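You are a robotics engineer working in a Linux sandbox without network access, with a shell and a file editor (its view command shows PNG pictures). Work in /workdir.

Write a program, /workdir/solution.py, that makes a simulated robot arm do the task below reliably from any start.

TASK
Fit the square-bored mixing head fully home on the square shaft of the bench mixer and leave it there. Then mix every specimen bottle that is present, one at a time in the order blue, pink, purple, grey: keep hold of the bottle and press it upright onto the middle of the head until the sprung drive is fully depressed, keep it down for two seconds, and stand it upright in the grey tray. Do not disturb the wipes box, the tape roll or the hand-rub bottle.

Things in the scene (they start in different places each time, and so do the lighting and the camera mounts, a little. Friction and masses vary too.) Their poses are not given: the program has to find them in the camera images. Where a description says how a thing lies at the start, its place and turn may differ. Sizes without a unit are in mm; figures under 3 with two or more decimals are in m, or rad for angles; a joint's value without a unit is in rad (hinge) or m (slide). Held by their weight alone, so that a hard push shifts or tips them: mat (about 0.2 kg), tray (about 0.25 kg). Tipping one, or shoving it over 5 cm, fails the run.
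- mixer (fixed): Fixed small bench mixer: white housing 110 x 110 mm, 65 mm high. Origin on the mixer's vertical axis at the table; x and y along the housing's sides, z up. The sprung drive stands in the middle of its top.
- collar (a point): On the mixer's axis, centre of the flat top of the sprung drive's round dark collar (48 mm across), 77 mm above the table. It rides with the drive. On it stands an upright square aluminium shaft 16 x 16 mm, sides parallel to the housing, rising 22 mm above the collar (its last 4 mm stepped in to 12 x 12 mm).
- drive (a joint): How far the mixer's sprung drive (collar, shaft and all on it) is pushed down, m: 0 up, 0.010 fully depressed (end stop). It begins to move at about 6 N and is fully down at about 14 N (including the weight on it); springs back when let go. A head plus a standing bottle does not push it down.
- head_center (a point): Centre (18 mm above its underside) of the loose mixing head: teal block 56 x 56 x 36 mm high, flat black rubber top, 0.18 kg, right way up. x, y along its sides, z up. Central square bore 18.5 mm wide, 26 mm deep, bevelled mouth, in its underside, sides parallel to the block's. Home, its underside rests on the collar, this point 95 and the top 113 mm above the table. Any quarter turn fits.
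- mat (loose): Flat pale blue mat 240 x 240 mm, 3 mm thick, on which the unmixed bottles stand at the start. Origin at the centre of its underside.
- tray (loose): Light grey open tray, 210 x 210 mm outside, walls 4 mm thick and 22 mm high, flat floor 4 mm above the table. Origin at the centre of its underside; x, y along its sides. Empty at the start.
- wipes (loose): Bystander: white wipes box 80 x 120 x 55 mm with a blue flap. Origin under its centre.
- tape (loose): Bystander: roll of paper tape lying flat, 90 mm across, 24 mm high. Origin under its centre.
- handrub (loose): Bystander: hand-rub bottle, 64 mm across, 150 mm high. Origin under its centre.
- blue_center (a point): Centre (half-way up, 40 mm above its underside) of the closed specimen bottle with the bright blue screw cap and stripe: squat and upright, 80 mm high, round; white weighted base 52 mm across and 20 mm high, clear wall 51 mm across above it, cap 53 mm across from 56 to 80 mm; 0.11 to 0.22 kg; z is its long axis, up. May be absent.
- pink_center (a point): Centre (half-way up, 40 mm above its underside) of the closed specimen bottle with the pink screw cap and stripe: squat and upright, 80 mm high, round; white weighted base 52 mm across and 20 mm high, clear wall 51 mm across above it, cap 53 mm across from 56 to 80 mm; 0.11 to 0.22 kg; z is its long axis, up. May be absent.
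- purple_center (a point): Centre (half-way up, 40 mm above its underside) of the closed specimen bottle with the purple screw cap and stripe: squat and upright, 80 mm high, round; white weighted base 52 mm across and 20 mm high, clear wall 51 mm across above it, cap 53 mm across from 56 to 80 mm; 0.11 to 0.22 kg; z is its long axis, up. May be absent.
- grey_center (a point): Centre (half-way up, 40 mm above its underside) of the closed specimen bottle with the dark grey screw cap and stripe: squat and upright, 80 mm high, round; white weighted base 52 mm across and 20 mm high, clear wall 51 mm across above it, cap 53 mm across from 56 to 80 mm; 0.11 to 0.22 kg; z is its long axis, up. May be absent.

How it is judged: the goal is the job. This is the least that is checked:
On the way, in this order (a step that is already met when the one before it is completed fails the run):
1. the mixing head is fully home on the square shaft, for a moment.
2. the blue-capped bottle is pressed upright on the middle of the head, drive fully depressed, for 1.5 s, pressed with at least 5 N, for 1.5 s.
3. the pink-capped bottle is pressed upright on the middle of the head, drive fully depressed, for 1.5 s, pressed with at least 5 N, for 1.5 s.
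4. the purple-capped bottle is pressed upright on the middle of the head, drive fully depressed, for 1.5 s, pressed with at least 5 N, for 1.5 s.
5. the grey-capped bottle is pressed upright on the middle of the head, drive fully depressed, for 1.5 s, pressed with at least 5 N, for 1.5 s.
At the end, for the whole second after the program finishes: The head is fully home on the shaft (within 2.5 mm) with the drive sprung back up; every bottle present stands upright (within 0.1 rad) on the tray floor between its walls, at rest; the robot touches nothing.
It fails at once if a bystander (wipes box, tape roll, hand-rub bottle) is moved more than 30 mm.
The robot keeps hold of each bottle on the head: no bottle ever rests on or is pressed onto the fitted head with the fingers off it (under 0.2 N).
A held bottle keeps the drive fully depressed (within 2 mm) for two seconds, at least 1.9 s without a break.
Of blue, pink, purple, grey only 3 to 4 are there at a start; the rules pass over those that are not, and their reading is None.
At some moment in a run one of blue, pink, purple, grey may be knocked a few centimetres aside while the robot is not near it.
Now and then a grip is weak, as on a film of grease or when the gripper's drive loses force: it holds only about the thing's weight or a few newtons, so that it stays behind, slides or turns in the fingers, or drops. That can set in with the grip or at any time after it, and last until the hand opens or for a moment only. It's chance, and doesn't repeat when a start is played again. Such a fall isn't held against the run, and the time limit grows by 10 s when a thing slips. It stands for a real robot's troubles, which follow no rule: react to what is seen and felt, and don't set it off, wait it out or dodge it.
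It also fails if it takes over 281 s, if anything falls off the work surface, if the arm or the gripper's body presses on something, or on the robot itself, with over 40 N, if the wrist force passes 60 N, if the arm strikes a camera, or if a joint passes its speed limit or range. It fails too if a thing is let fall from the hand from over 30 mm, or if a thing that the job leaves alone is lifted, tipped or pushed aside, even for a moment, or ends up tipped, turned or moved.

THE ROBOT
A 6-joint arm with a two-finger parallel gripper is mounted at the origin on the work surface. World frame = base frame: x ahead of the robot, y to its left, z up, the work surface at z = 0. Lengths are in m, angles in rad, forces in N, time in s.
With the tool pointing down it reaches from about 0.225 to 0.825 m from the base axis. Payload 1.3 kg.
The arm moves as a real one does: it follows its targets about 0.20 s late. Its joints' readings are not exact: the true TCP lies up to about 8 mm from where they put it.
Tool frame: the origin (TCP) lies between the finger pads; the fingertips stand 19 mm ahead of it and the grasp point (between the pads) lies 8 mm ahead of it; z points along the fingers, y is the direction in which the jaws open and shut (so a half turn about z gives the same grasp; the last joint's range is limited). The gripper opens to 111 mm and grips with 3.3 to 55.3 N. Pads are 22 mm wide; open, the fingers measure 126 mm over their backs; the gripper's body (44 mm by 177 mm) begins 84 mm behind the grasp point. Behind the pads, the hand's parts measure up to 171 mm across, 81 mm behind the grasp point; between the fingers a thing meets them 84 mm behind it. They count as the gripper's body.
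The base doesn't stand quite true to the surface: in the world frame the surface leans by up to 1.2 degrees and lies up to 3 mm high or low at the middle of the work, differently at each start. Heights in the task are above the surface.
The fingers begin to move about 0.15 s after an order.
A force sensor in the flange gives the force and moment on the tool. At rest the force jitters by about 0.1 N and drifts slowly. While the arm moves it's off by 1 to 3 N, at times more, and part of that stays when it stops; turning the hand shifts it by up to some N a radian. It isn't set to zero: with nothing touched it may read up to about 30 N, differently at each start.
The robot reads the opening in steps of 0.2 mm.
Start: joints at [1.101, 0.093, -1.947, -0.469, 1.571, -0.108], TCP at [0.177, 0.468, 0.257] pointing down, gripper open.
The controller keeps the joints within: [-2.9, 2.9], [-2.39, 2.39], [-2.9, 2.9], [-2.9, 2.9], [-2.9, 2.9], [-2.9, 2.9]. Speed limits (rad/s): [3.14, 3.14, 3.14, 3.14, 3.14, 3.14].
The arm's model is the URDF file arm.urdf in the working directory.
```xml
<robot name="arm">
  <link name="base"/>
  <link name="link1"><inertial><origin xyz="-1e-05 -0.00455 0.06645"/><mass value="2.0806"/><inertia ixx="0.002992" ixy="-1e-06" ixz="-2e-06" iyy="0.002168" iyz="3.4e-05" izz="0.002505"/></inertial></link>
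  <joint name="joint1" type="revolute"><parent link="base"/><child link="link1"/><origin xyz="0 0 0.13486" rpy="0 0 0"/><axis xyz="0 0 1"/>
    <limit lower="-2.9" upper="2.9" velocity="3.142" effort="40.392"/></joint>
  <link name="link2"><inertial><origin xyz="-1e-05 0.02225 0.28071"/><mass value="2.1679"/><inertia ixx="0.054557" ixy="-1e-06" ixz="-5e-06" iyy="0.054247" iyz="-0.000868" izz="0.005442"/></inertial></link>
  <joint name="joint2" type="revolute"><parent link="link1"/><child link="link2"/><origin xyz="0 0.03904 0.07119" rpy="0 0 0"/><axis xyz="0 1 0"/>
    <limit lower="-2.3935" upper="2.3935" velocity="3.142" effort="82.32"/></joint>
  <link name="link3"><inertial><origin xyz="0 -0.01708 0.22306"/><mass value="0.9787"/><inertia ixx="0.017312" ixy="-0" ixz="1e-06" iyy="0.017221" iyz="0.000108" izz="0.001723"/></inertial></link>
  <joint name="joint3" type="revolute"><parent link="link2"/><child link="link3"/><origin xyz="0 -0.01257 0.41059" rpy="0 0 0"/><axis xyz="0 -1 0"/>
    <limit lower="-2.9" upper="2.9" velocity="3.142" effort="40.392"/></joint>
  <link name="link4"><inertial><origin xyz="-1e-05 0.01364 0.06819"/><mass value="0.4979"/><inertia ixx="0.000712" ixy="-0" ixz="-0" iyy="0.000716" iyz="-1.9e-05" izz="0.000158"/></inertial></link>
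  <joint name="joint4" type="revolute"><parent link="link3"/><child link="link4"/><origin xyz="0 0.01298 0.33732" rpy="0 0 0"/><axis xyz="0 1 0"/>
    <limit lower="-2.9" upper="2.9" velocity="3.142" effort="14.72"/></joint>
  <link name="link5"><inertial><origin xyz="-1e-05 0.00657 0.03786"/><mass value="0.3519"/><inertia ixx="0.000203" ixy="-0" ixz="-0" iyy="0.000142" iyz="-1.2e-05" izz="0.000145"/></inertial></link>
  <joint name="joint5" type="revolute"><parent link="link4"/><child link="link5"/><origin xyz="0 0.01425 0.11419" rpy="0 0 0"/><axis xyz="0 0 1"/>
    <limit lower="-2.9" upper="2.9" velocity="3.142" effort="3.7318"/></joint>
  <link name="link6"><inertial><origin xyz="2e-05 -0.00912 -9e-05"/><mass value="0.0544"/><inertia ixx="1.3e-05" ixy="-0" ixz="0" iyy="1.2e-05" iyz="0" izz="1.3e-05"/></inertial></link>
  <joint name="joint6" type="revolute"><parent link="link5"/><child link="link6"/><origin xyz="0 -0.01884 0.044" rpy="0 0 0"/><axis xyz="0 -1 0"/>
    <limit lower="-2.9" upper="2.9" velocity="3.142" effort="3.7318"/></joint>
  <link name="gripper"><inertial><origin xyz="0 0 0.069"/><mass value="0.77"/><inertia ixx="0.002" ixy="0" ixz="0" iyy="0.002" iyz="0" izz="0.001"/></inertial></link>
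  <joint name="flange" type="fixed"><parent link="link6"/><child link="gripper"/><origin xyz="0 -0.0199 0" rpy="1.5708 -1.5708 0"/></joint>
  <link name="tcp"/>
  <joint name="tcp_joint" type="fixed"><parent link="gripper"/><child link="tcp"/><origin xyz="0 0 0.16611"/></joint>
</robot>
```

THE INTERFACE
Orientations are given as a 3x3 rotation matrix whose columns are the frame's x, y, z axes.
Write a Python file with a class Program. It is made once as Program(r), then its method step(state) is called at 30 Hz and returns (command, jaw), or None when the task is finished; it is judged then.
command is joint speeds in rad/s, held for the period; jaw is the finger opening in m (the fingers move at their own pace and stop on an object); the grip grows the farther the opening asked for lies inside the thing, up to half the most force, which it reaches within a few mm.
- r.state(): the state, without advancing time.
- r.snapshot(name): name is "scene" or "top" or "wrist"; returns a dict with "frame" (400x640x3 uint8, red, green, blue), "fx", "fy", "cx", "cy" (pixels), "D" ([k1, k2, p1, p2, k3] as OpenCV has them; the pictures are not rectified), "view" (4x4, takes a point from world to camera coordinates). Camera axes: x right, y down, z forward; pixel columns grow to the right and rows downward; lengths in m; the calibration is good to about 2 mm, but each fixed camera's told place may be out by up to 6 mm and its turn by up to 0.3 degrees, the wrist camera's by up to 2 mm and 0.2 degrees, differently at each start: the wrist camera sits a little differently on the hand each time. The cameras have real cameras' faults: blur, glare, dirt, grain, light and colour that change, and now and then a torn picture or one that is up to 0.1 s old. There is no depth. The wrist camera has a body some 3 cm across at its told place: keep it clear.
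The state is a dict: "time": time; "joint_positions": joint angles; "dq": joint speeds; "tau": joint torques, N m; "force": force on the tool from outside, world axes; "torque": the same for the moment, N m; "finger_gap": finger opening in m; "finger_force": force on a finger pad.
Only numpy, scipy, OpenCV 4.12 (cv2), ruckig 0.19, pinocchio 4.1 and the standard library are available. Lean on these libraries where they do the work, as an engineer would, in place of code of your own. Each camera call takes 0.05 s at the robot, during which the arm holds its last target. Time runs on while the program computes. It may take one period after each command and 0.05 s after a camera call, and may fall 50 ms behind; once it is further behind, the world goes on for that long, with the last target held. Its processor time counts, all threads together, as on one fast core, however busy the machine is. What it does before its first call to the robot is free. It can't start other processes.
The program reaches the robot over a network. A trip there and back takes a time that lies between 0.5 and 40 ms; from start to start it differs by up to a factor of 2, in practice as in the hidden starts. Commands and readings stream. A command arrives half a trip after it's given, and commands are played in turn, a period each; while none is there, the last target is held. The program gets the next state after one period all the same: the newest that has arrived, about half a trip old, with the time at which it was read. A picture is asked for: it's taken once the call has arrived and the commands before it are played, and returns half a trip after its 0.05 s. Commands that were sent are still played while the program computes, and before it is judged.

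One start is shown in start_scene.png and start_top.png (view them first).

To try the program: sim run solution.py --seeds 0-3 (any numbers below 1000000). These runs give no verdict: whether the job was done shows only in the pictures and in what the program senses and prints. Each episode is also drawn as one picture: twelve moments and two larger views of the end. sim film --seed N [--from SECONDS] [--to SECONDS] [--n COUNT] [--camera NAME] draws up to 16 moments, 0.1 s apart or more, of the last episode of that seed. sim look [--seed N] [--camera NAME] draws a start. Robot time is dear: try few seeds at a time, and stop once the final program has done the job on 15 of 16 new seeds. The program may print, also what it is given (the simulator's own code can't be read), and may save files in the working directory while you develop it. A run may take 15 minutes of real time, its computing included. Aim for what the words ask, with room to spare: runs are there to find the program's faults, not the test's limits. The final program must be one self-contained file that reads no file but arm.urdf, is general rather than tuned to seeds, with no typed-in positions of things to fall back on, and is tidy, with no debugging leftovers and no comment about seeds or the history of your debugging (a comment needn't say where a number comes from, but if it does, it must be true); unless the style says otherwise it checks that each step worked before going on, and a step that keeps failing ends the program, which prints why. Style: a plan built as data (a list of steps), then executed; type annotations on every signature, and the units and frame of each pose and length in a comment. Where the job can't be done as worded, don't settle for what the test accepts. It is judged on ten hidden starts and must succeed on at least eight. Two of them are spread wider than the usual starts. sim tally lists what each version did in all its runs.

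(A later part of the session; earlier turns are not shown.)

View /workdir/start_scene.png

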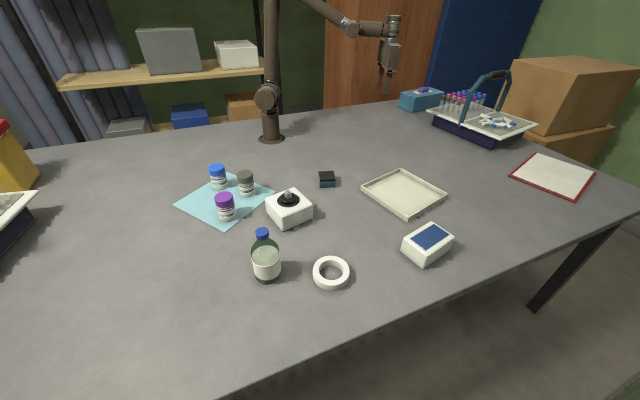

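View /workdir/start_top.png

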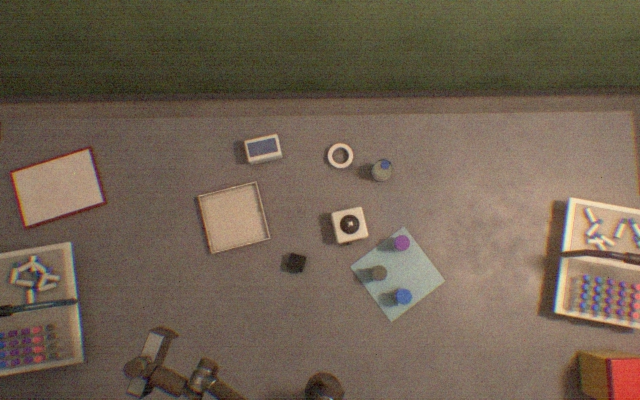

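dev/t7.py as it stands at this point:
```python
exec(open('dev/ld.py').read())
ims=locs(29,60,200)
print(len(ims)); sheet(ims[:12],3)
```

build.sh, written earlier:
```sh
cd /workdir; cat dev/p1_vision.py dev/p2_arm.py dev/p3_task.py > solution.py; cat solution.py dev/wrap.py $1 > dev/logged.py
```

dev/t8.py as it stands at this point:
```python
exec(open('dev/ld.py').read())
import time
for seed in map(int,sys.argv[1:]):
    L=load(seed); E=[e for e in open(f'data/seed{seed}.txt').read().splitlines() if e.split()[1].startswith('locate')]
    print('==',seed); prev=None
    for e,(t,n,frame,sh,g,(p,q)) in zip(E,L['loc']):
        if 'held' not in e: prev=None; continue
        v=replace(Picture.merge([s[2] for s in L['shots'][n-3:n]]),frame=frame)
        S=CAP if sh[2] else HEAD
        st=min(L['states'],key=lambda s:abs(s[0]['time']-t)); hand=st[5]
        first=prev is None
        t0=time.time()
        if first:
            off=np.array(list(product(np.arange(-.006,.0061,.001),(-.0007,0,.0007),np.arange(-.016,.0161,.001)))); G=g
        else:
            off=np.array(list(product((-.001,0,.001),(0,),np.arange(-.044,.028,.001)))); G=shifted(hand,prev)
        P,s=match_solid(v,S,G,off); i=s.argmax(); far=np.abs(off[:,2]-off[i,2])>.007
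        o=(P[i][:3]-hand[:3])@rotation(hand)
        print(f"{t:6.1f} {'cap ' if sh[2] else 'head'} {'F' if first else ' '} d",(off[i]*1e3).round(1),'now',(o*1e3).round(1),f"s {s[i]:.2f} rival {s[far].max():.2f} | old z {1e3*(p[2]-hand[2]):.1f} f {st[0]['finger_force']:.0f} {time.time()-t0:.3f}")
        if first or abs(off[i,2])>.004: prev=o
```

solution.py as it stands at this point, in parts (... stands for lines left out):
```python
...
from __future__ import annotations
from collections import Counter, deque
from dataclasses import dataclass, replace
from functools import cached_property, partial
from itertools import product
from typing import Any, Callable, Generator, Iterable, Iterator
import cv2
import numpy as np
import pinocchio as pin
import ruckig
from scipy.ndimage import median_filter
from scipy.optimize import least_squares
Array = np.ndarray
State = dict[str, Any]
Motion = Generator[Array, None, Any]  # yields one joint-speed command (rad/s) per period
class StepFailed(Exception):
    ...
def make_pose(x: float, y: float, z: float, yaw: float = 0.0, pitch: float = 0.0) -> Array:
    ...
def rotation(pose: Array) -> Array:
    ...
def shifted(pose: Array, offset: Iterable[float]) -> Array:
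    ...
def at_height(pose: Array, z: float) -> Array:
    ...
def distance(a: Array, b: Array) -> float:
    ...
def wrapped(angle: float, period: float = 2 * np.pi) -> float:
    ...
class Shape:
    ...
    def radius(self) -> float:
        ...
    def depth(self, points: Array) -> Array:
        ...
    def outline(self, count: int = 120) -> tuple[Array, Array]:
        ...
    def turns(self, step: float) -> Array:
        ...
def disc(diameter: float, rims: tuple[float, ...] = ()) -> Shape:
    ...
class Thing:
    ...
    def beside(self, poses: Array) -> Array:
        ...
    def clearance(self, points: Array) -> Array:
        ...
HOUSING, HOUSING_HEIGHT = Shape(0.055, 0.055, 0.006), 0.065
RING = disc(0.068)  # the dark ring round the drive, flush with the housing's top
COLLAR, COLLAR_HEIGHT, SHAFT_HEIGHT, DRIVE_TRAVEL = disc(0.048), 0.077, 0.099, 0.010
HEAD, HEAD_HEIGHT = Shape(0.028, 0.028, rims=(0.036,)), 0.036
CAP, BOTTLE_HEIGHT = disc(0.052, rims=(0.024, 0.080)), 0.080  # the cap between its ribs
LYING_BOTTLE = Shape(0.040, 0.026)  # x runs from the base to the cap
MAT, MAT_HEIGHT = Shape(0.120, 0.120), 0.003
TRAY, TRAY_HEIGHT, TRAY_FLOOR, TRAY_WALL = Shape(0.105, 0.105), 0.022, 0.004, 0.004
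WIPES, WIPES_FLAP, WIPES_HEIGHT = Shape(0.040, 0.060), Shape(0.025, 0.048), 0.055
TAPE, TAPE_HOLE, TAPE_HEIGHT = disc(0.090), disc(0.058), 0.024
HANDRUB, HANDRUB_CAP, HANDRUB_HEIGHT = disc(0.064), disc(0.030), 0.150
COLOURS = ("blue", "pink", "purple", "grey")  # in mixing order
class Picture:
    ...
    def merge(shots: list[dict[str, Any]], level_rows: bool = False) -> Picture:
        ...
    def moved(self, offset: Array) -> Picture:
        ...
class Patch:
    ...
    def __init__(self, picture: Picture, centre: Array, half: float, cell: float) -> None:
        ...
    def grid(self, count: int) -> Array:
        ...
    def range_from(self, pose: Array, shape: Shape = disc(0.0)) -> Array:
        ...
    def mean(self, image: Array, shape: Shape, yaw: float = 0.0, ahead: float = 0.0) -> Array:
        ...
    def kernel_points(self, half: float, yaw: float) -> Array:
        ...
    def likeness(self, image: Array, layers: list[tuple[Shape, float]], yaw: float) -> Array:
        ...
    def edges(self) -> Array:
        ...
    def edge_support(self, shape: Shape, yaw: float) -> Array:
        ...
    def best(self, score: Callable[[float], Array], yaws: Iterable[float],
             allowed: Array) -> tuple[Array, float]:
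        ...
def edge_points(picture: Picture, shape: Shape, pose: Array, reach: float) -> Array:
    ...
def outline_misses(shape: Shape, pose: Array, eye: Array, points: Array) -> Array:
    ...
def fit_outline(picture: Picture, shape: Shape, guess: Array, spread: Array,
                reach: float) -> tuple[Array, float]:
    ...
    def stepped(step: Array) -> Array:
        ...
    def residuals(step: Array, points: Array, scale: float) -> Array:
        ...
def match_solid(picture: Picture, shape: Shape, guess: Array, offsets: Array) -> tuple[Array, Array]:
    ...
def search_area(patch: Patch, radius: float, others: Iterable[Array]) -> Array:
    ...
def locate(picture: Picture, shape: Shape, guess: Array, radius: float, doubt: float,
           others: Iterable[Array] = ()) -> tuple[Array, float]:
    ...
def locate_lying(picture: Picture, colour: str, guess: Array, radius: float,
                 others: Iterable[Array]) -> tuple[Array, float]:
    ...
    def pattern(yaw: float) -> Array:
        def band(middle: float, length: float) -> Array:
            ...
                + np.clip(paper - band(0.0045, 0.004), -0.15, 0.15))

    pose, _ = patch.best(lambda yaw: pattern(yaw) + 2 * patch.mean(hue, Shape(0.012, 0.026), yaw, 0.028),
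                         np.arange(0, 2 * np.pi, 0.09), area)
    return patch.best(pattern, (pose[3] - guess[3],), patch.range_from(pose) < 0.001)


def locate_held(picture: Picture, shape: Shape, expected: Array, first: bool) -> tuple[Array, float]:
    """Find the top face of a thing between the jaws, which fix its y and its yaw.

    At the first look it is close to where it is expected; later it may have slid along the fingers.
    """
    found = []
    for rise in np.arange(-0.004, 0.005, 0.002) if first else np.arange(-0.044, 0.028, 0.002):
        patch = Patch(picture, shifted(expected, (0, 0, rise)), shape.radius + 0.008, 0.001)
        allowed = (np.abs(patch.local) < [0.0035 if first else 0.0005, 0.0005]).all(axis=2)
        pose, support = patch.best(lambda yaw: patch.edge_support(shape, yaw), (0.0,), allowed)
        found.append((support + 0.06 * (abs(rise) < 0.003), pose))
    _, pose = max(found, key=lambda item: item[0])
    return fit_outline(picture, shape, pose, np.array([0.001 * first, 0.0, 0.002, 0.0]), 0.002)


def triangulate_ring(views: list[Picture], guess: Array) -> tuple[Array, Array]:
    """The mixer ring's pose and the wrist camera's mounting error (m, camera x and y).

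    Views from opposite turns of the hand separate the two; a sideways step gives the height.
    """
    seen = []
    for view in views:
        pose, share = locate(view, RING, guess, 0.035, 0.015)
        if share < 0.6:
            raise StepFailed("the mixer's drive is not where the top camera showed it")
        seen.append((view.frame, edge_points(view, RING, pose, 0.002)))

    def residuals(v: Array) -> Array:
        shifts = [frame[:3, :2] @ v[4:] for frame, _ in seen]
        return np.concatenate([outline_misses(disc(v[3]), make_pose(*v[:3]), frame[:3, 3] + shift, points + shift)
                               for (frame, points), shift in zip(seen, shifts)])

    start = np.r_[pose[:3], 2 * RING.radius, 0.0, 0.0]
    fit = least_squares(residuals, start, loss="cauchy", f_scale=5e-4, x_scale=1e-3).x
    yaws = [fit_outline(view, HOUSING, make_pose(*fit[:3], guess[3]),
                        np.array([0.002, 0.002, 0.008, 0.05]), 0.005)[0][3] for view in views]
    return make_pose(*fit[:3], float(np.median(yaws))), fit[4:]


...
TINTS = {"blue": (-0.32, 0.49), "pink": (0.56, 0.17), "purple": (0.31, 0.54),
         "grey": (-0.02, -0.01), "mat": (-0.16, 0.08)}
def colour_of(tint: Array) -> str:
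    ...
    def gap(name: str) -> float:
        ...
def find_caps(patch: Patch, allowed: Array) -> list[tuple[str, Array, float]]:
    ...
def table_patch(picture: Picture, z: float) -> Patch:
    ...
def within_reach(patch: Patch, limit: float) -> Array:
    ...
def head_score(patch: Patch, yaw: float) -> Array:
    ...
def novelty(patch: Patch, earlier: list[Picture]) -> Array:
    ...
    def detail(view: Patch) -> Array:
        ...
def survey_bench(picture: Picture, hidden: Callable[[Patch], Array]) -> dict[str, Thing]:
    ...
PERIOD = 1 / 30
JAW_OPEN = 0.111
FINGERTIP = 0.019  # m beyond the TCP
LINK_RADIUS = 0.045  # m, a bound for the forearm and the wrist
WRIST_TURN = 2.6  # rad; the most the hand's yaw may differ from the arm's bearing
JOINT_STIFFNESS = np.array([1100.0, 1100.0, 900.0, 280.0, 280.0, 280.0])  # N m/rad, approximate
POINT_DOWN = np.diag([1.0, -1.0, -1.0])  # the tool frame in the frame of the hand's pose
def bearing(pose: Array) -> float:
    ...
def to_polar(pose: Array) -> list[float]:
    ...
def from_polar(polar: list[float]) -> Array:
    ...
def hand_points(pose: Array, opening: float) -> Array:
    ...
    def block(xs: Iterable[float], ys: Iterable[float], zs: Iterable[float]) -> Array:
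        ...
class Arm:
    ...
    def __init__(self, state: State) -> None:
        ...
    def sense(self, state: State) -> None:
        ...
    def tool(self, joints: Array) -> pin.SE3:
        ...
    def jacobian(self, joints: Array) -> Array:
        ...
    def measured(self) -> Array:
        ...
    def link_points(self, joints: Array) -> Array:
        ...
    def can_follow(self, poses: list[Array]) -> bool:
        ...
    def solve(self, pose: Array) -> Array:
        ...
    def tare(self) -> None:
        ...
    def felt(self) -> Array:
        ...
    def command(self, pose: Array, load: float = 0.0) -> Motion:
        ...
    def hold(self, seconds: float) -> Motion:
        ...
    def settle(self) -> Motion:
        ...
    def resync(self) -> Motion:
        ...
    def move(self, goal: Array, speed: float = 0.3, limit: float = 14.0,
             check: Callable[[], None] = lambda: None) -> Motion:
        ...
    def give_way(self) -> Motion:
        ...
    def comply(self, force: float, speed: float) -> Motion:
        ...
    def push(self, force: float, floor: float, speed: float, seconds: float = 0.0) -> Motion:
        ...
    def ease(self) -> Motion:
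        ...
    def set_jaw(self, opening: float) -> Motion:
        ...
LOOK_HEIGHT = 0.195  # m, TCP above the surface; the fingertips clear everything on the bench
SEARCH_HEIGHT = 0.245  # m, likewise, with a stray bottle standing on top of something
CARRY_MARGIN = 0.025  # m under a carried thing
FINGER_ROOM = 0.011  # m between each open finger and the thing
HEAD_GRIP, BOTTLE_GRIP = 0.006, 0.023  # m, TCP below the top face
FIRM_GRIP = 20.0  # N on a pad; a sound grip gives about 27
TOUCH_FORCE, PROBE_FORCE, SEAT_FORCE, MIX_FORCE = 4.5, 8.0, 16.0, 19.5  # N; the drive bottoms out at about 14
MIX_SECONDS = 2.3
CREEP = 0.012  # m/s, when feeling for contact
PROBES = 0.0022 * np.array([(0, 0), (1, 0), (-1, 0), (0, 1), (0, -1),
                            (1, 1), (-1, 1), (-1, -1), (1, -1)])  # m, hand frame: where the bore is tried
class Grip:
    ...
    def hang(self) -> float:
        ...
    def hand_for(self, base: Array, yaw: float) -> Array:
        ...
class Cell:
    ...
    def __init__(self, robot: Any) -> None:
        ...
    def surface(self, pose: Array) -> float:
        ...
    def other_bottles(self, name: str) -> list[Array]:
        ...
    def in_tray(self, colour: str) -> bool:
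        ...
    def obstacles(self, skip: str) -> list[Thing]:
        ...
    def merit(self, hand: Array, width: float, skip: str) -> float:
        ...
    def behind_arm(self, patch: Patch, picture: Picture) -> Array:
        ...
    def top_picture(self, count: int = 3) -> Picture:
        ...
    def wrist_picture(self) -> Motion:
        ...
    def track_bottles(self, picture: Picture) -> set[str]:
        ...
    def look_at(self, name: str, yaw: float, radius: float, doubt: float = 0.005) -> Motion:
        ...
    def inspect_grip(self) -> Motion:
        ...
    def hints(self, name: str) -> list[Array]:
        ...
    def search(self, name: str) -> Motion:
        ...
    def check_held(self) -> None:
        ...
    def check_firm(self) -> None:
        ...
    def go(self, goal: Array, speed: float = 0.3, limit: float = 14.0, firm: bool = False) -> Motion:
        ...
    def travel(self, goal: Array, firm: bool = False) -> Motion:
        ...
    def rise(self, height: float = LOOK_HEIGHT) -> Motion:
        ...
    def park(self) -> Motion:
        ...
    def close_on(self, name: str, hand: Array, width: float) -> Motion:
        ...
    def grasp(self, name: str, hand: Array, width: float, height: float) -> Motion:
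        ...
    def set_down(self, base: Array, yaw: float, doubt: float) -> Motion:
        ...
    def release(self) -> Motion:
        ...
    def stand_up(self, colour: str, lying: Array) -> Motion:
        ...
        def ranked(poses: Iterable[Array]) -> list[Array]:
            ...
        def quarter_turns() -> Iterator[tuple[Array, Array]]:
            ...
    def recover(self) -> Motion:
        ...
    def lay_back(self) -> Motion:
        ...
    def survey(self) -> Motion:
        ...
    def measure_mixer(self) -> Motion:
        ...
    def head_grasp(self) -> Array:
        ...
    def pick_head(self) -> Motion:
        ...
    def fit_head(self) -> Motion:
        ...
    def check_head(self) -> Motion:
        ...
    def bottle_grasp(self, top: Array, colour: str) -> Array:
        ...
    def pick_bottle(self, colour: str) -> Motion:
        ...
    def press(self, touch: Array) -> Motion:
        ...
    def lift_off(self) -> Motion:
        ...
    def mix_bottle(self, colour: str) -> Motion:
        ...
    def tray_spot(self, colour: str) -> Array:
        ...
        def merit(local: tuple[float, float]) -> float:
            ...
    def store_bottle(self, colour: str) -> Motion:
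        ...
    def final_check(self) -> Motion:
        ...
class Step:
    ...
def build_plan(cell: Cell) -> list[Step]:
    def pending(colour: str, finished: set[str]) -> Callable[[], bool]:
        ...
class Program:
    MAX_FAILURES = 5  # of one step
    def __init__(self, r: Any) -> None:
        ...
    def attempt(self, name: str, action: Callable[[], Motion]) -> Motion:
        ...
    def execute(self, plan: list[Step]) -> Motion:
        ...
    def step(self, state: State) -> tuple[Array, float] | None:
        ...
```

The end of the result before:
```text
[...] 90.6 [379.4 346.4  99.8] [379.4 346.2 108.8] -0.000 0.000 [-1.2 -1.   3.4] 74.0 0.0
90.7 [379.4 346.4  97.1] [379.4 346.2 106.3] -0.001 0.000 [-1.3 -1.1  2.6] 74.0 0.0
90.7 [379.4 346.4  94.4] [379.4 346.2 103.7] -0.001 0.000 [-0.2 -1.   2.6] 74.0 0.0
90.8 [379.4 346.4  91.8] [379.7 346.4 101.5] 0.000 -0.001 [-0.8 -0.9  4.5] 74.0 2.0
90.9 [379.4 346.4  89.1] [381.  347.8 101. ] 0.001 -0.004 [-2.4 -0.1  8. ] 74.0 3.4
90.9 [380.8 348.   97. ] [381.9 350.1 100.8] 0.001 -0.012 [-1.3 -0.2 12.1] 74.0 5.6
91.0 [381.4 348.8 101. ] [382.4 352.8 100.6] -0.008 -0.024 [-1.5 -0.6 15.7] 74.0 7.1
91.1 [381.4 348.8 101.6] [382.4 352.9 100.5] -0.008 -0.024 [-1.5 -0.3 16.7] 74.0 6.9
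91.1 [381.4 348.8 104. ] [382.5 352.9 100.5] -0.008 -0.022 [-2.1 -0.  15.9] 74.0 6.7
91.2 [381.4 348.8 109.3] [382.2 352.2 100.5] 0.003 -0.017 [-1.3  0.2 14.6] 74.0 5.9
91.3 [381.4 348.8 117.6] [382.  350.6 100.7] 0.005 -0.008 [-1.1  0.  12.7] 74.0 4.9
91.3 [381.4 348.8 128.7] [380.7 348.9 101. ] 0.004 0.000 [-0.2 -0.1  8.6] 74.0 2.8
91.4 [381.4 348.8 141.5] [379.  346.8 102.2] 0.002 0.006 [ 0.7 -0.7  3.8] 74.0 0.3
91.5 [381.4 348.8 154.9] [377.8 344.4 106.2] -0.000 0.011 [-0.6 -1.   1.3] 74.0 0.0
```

```bash
cd /workdir && cat > dev/t7.py <<'E'
exec(open('dev/ld.py').read())
ims=locs(36,138,160)+locs(22,160,184)[1:]
ims=[cv2.resize(i[100:,80:420],None,fx=1.4,fy=1.4) for i in ims]
print(len(ims)); sheet(ims[:12],4)
E
python3 dev/t7.py
```

View /workdir/m.png

```text
11
```

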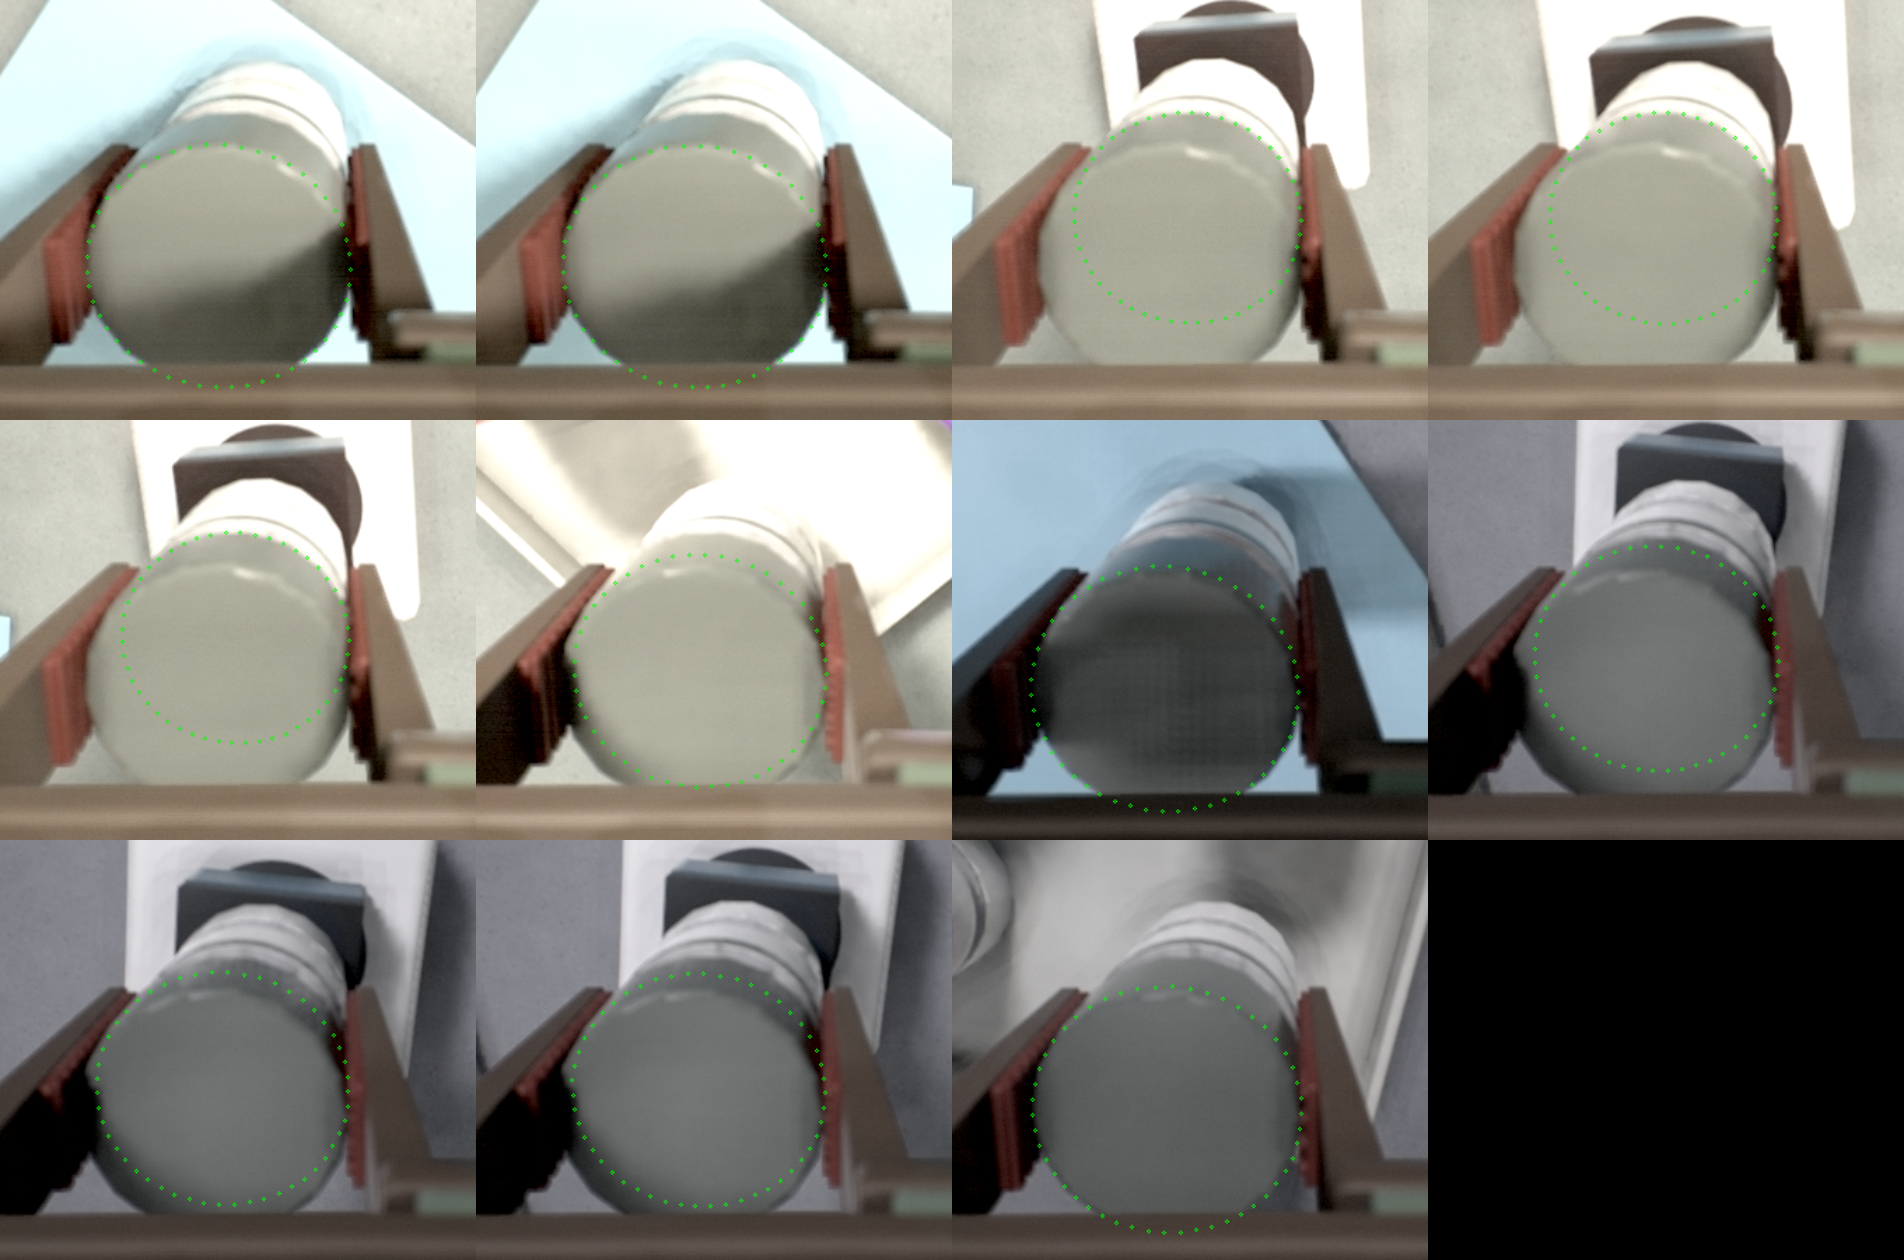

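```bash
cd /workdir && cat > dev/e2.py <<'E'
exec(open('dev/ed.py').read())
between(V,'def locate_held(','def triangulate_ring(','''SLIDE_DOWN, SLIDE_UP = 45, 30  # mm; the most that a held thing can slide along the fingers


def side_bands(picture: Picture, shape: Shape, top: Array, height: float) -> Array:
    """Colour steps down the +x side of a thing with its top face at `top`, a row per mm.

    The rows run on above and below it as far as it could slide in the hand.
    """
    points, normals = shape.outline(60)
    points = points[normals[:, 0] > 0.7]
    depths = np.arange(-SLIDE_UP - 6, round(750 * height) + SLIDE_DOWN) / 1000
    world = top[:3] + np.array([(*point, -depth) for depth in depths for point in points]) @ rotation(top).T
    seen = (world - picture.frame[:3, 3]) @ picture.frame[:3, :3]
    pixels = cv2.projectPoints(seen, np.zeros(3), np.zeros(3), picture.intrinsics, picture.distortion)[0]
    side = cv2.remap(picture.rgb, pixels.reshape(len(depths), -1, 2).astype(np.float32), None, cv2.INTER_LINEAR)
    return np.diff(cv2.GaussianBlur(np.log(side + 12.0), (0, 0), 1.0), axis=0)


def slide_between(first: Array, later: Array) -> float:
    """How far (m) a held thing has slid up between two sets of its side bands; 0 unless that is plain."""
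    likeness = cv2.matchTemplate(later, first[SLIDE_UP:-SLIDE_DOWN], cv2.TM_CCORR_NORMED).ravel()
    row = int(likeness.argmax())
    print('      DBG', SLIDE_UP - row, likeness[row].round(2), likeness[SLIDE_UP].round(2), likeness[np.abs(np.arange(len(likeness))-row)>6].max().round(2), end=' ')
    return (SLIDE_UP - row) / 1000 if likeness[row] > likeness[SLIDE_UP] + 0.1 else 0.0


''')
E
python3 dev/e2.py; sh dev/build.sh; cat > dev/t8.py <<'E'
exec(open('dev/ld.py').read())
import time
for seed in map(int,sys.argv[1:]):
    L=load(seed); E=[e for e in open(f'data/seed{seed}.txt').read().splitlines() if e.split()[1].startswith('locate')]
    print('==',seed); prev=None
    for e,(t,n,frame,sh,g,(p,q)) in zip(E,L['loc']):
        if 'held' not in e: prev=None; continue
        v=replace(Picture.merge([s[2] for s in L['shots'][n-3:n]]),frame=frame)
        S,H=(CAP,.08) if sh[2] else (HEAD,.036)
        st=min(L['states'],key=lambda s:abs(s[0]['time']-t)); hand=st[5]
        if prev is None:
            off=(g[:3]-hand[:3])@rotation(hand); prev=side_bands(v,S,g,H); z0=p[2]-hand[2]; print('  cap' if sh[2] else '  head'); continue
        d=slide_between(prev,side_bands(v,S,shifted(hand,off),H))
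        print(f"| {t:6.1f} {d*1e3:.0f} | old {1e3*(p[2]-hand[2]-z0):.0f} f {st[0]['finger_force']:.0f}")
E
python3 dev/t8.py 29 36 22 11 16 42 44 0 2 4
```

```text
== 29
  head
      DBG 1 0.87 0.87 0.61 |   23.8 0 | old -0 f 27
      DBG 0 0.88 0.88 0.4 |   27.4 0 | old 1 f 27
      DBG 0 0.88 0.88 0.4 |   36.5 0 | old 1 f 27
  cap
      DBG 0 0.96 0.96 0.35 |   49.1 0 | old 0 f 28
      DBG 0 0.7 0.7 0.3 |   52.9 0 | old 0 f 28
      DBG 0 0.65 0.65 0.32 |   59.0 0 | old 0 f 28
      DBG 0 0.67 0.67 0.32 |   60.8 0 | old 1 f 28
      DBG 0 0.54 0.54 0.38 |   65.8 0 | old -0 f 28
  cap
      DBG 0 0.81 0.81 0.25 |   80.9 0 | old -41 f 28
      DBG 0 0.7 0.7 0.26 |   82.3 0 | old -40 f 28
      DBG 0 0.77 0.77 0.25 |   85.0 0 | old -40 f 28
== 36
  head
      DBG 0 0.96 0.96 0.47 |   23.4 0 | old 0 f 28
      DBG 0 0.88 0.88 0.54 |   27.0 0 | old 0 f 28
      DBG 0 0.94 0.94 0.53 |   35.0 0 | old 1 f 28
  cap
      DBG 0 0.98 0.98 0.27 |   46.3 0 | old -0 f 28
      DBG 0 0.74 0.74 0.28 |   49.5 0 | old 1 f 28
      DBG 0 0.67 0.67 0.2 |   56.2 0 | old 1 f 28
      DBG 0 0.72 0.72 0.26 |   58.1 0 | old 1 f 28
      DBG 0 0.86 0.86 0.26 |   63.4 0 | old -0 f 28
  cap
      DBG 0 0.92 0.92 0.34 |   77.5 0 | old 0 f 28
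      DBG -2 0.49 0.4 0.23 |   80.7 0 | old -2 f 28
      DBG 0 0.57 0.57 0.2 |   87.6 0 | old 1 f 28
      DBG 0 0.73 0.73 0.33 |   89.4 0 | old 1 f 28
      DBG 0 0.82 0.82 0.25 |   93.9 0 | old 0 f 28
  cap
      DBG 0 0.97 0.97 0.29 |  108.1 0 | old 0 f 28
      DBG 0 0.85 0.85 0.34 |  111.6 0 | old 0 f 28
      DBG 1 0.66 0.63 0.26 |  118.7 0 | old 0 f 28
      DBG 0 0.81 0.81 0.33 |  120.5 0 | old 0 f 28
      DBG 0 0.81 0.81 0.31 |  125.5 0 | old -0 f 28
  cap
      DBG 0 0.98 0.98 0.28 |  140.4 0 | old 0 f 28
      DBG 0 0.83 0.83 0.29 |  143.8 0 | old -23 f 28
      DBG 0 0.7 0.7 0.24 |  152.6 0 | old -23 f 28
      DBG 0 0.77 0.77 0.29 |  154.4 0 | old -23 f 28
      DBG 0 0.87 0.87 0.31 |  159.4 0 | old -7 f 28
== 22
  head
      DBG 0 0.89 0.89 0.46 |   23.8 0 | old 0 f 28
      DBG 0 0.74 0.74 0.43 |   27.6 0 | old 0 f 28
      DBG 0 0.78 0.78 0.46 |   35.4 0 | old -0 f 28
  cap
      DBG 0 0.98 0.98 0.22 |   47.4 0 | old 0 f 28
      DBG 0 0.8 0.8 0.26 |   51.4 0 | old 1 f 28
      DBG 1 0.68 0.66 0.25 |   58.3 0 | old 1 f 28
      DBG 0 0.81 0.81 0.29 |   60.2 0 | old 1 f 28
      DBG 0 0.86 0.86 0.3 |   64.9 0 | old 0 f 28
  cap
      DBG 0 0.98 0.98 0.26 |   79.7 0 | old 0 f 28
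      DBG 0 0.66 0.66 0.29 |   83.7 0 | old 0 f 28
      DBG 1 0.57 0.51 0.27 |   90.7 0 | old 0 f 28
      DBG 0 0.67 0.67 0.29 |   92.5 0 | old 0 f 28
      DBG 0 0.8 0.8 0.3 |   97.0 0 | old -0 f 28
  cap
      DBG 0 0.97 0.97 0.2 |  111.5 0 | old -0 f 29
  cap
      DBG 0 0.97 0.97 0.23 |  121.9 0 | old -0 f 28
      DBG 0 0.79 0.79 0.27 |  125.4 0 | old 0 f 28
      DBG 1 0.72 0.67 0.22 |  132.5 0 | old 1 f 28
      DBG 0 0.81 0.81 0.29 |  134.3 0 | old 1 f 28
      DBG 0 0.84 0.84 0.29 |  139.2 0 | old 0 f 28
  cap
      DBG -5 0.87 -0.01 0.44 |  154.7 -5 | old -3 f 28
  cap
      DBG -1 0.93 0.87 0.44 |  164.8 0 | old -0 f 28
      DBG 0 0.68 0.68 0.37 |  169.1 0 | old -14 f 28
      DBG 1 0.6 0.59 0.33 |  177.1 0 | old -9 f 28
      DBG 0 0.69 0.69 0.39 |  179.0 0 | old -8 f 28
      DBG 0 0.83 0.83 0.46 |  183.6 0 | old -0 f 28
== 11
  head
      DBG 0 0.96 0.96 0.1 |   24.2 0 | old 0 f 28
      DBG 0 0.79 0.79 0.12 |   28.1 0 | old 0 f 28
      DBG 1 0.84 0.78 0.09 |   35.9 0 | old 1 f 28
  cap
      DBG 0 0.96 0.96 0.33 |   48.3 0 | old 0 f 28
      DBG -1 0.79 0.74 0.26 |   52.0 0 | old 0 f 28
      DBG 0 0.63 0.63 0.22 |   58.5 0 | old 1 f 28
      DBG -1 0.77 0.76 0.24 |   60.3 0 | old 1 f 28
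      DBG 0 0.82 0.82 0.29 |   64.8 0 | old -0 f 28
  cap
      DBG 0 0.97 0.97 0.51 |   79.4 0 | old 0 f 28
      DBG 0 0.77 0.77 0.36 |   82.9 0 | old 0 f 28
      DBG -5 0.62 -0.07 0.39 |   89.3 -5 | old -5 f 28
      DBG -7 0.78 -0.24 0.33 |   91.1 -7 | old -5 f 28
      DBG -6 0.82 -0.02 0.44 |   95.3 -6 | old -5 f 28
  cap
      DBG 0 0.98 0.98 0.35 |  109.5 0 | old 1 f 29
      DBG 0 0.88 0.88 0.23 |  112.7 0 | old 0 f 29
      DBG 0 0.83 0.83 0.23 |  119.5 0 | old 1 f 29
      DBG 0 0.86 0.86 0.22 |  121.3 0 | old 0 f 29
      DBG 0 0.69 0.69 0.26 |  126.1 0 | old 0 f 29
  cap
      DBG 0 0.97 0.97 0.36 |  141.1 0 | old 0 f 28
      DBG -1 0.77 0.72 0.29 |  144.6 0 | old 2 f 28
      DBG 0 0.6 0.6 0.31 |  151.1 0 | old 1 f 28
      DBG -1 0.73 0.67 0.27 |  152.9 0 | old 1 f 28
      DBG 0 0.79 0.79 0.42 |  157.4 0 | old 0 f 28
== 16
  head
      DBG -1 0.89 0.88 0.53 |   24.3 0 | old -0 f 28
      DBG 1 0.83 0.81 0.39 |   28.1 0 | old 0 f 28
      DBG 0 0.88 0.88 0.32 |   36.7 0 | old 1 f 28
  cap
      DBG 0 0.93 0.93 0.3 |   48.1 0 | old -0 f 28
      DBG -1 0.57 0.51 0.22 |   52.0 0 | old -1 f 28
      DBG 1 0.59 0.56 0.26 |   59.1 0 | old 1 f 28
      DBG 0 0.75 0.75 0.29 |   60.9 0 | old 0 f 28
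      DBG 0 0.57 0.57 0.3 |   65.8 0 | old 0 f 28
  cap
      DBG 0 0.97 0.97 0.3 |   80.2 0 | old -0 f 28
      DBG 0 0.69 0.69 0.35 |   83.9 0 | old 0 f 28
      DBG 1 0.52 0.52 0.26 |   90.8 0 | old 0 f 28
      DBG 0 0.76 0.76 0.32 |   92.6 0 | old 0 f 28
      DBG 0 0.69 0.69 0.29 |   97.2 0 | old 0 f 28
  cap
      DBG 0 0.93 0.93 0.27 |  110.7 0 | old -0 f 28
      DBG 0 0.77 0.77 0.4 |  114.1 0 | old 0 f 28
      DBG 1 0.68 0.65 0.3 |  121.1 0 | old 0 f 28
      DBG 0 0.79 0.79 0.36 |  123.0 0 | old 1 f 28
      DBG 0 0.58 0.58 0.26 |  128.1 0 | old 0 f 28
  cap
      DBG 0 0.93 0.93 0.32 |  142.6 0 | old 0 f 28
      DBG 0 0.7 0.7 0.41 |  146.6 0 | old 0 f 28
      DBG 1 0.49 0.48 0.32 |  153.6 0 | old 0 f 28
      DBG 0 0.79 0.79 0.46 |  155.5 0 | old 1 f 28
      DBG -1 0.42 0.42 0.34 |  160.3 0 | old 0 f 28
== 42
  head
      DBG -1 0.93 0.93 0.56 |   23.6 0 | old 3 f 28
      DBG 0 0.84 0.84 0.49 |   27.3 0 | old 3 f 28
      DBG 0 0.92 0.92 0.46 |   35.3 0 | old -0 f 28
  cap
      DBG 0 0.98 0.98 0.31 |   46.6 0 | old -0 f 28
      DBG 0 0.94 0.94 0.32 |   50.6 0 | old 0 f 28
      DBG 1 0.91 0.9 0.31 |   57.4 0 | old 0 f 28
      DBG 0 0.96 0.96 0.33 |   59.3 0 | old 1 f 28
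      DBG 0 0.91 0.91 0.38 |   64.3 0 | old -0 f 28
  cap
      DBG 0 0.97 0.97 0.31 |   79.3 0 | old 0 f 28
      DBG 1 0.62 0.54 0.33 |   83.1 0 | old 3 f 28
      DBG 1 0.87 0.87 0.34 |   90.1 0 | old 0 f 28
      DBG 0 0.91 0.91 0.34 |   92.0 0 | old 1 f 28
      DBG 0 0.82 0.82 0.36 |   97.5 0 | old 0 f 28
  cap
      DBG 0 0.98 0.98 0.31 |  113.4 0 | old -2 f 28
      DBG -5 0.27 0.19 0.2 |  117.3 0 | old -2 f 28
      DBG 1 0.81 0.73 0.24 |  124.5 0 | old -3 f 28
      DBG 0 0.85 0.85 0.29 |  126.3 0 | old 4 f 28
      DBG 0 0.86 0.86 0.31 |  131.4 0 | old 0 f 28
== 44
  head
      DBG 0 0.99 0.99 0.48 |   23.8 0 | old 0 f 27
      DBG 0 0.56 0.56 0.32 |   28.4 0 | old 1 f 27
      DBG -1 0.59 0.58 0.47 |   36.6 0 | old 2 f 27
  cap
      DBG 0 0.97 0.97 0.3 |   48.5 0 | old -0 f 28
      DBG -1 0.78 0.75 0.26 |   51.8 0 | old -0 f 28
      DBG 0 0.71 0.71 0.21 |   58.4 0 | old 0 f 28
      DBG 0 0.77 0.77 0.26 |   60.2 0 | old 0 f 28
      DBG 22 0.45 0.35 0.35 |   65.3 0 | old -0 f 28
  cap
      DBG 0 0.97 0.97 0.22 |   79.3 0 | old -0 f 28
      DBG -1 0.78 0.76 0.26 |   82.3 0 | old -0 f 28
      DBG 0 0.7 0.7 0.21 |   88.9 0 | old 0 f 28
      DBG 0 0.79 0.79 0.28 |   90.8 0 | old 0 f 28
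      DBG 0 0.5 0.5 0.41 |   95.5 0 | old -0 f 28
  cap
      DBG 0 0.97 0.97 0.36 |  110.3 0 | old 0 f 28
      DBG -1 0.77 0.74 0.32 |  113.6 0 | old 0 f 28
      DBG 0 0.71 0.71 0.3 |  120.0 0 | old 0 f 28
      DBG 0 0.76 0.76 0.33 |  121.8 0 | old 0 f 28
      DBG 0 0.56 0.56 0.39 |  127.0 0 | old 0 f 28
  cap
      DBG 0 0.94 0.94 0.31 |  142.0 0 | old -13 f 28
      DBG 1 0.95 0.95 0.3 |  143.1 0 | old -11 f 28
  cap
      DBG 0 0.98 0.98 0.38 |  154.5 0 | old -0 f 28
      DBG -1 0.89 0.83 0.36 |  157.8 0 | old -1 f 28
      DBG 0 0.88 0.88 0.32 |  164.8 0 | old 5 f 28
      DBG -1 0.91 0.87 0.38 |  166.6 0 | old 8 f 28
      DBG 0 0.69 0.69 0.4 |  171.5 0 | old 7 f 28
== 0
  head
      DBG -2 0.93 0.81 0.44 |   25.5 -2 | old -1 f 28
      DBG -19 0.8 -0.1 0.29 |   29.8 -19 | old -17 f 28
      DBG -20 0.93 -0.03 0.13 |   34.2 -20 | old -18 f 28
  head
      DBG 0 0.96 0.96 0.17 |   47.1 0 | old -0 f 28
      DBG 0 0.78 0.78 0.31 |   51.1 0 | old 0 f 28
      DBG 1 0.78 0.77 0.4 |   78.1 0 | old 0 f 28
  cap
      DBG -1 0.92 0.74 0.37 |   89.5 -1 | old -0 f 17
  cap
      DBG 0 0.96 0.96 0.32 |  100.2 0 | old 0 f 28
      DBG 1 0.57 0.55 0.19 |  105.3 0 | old -1 f 28
  cap
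      DBG 0 0.97 0.97 0.53 |  120.5 0 | old 0 f 28
== 2
  head
      DBG -5 0.94 0.25 0.19 |   25.4 -5 | old -6 f 28
      DBG -5 0.92 0.12 0.18 |   26.5 -5 | old -6 f 28
  head
      DBG 0 0.96 0.96 0.15 |   39.5 0 | old -0 f 28
  head
      DBG 0 0.92 0.92 0.19 |   52.6 0 | old 0 f 28
      DBG 0 0.69 0.69 0.32 |   56.5 0 | old 0 f 28
      DBG 0 0.78 0.78 0.2 |   83.7 0 | old 1 f 27
  cap
      DBG 0 0.98 0.98 0.34 |   95.7 0 | old -0 f 28
  head
      DBG -24 0.21 -0.07 0.14 |  141.6 -24 | old 55 f 0
      DBG 30 0.05 -0.21 0.04 |  146.1 30 | old 193 f 28
  cap
      DBG -16 0.36 0.01 0.35 |  162.6 -16 | old 4 f 0
      DBG 30 0.26 0.12 0.18 |  167.2 30 | old 143 f 28
  cap
      DBG 6 0.36 0.25 0.33 |  182.7 6 | old -5 f 0
  cap
      DBG -1 0.4 0.4 0.4 |  209.3 0 | old -56 f 0
      DBG 30 0.06 -0.27 -0.01 |  211.8 30 | old -7 f 0
== 4
  head
      DBG 0 0.97 0.97 0.23 |   24.2 0 | old 0 f 28
      DBG 0 0.92 0.92 0.39 |   28.0 0 | old 0 f 28
      DBG 0 0.97 0.97 0.2 |   39.0 0 | old 0 f 28
  cap
      DBG 0 0.96 0.96 0.44 |   50.5 0 | old 0 f 28
  head
      DBG -78 0.56 -0.07 0.41 |  107.7 -78 | old 101 f 0
      DBG -19 0.51 0.37 0.5 |  112.2 -19 | old 242 f 28
  cap
      DBG -40 0.28 -0.13 0.28 |  128.8 -40 | old 3 f 0
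  head
      DBG -61 0.5 0.13 0.37 |  172.7 -61 | old 52 f 0
      DBG -35 0.13 0.1 0.12 |  172.7 0 | old -0 f 0
  cap
      DBG 0 0.84 0.84 0.41 |  206.6 0 | old -0 f 28
      DBG -39 0.19 0.17 0.18 |  211.0 0 | old -132 f 0
  cap
      DBG 0 0.95 0.95 0.3 |  220.9 0 | old 0 f 28
      DBG 0 0.92 0.92 0.25 |  230.1 0 | old -0 f 28
```

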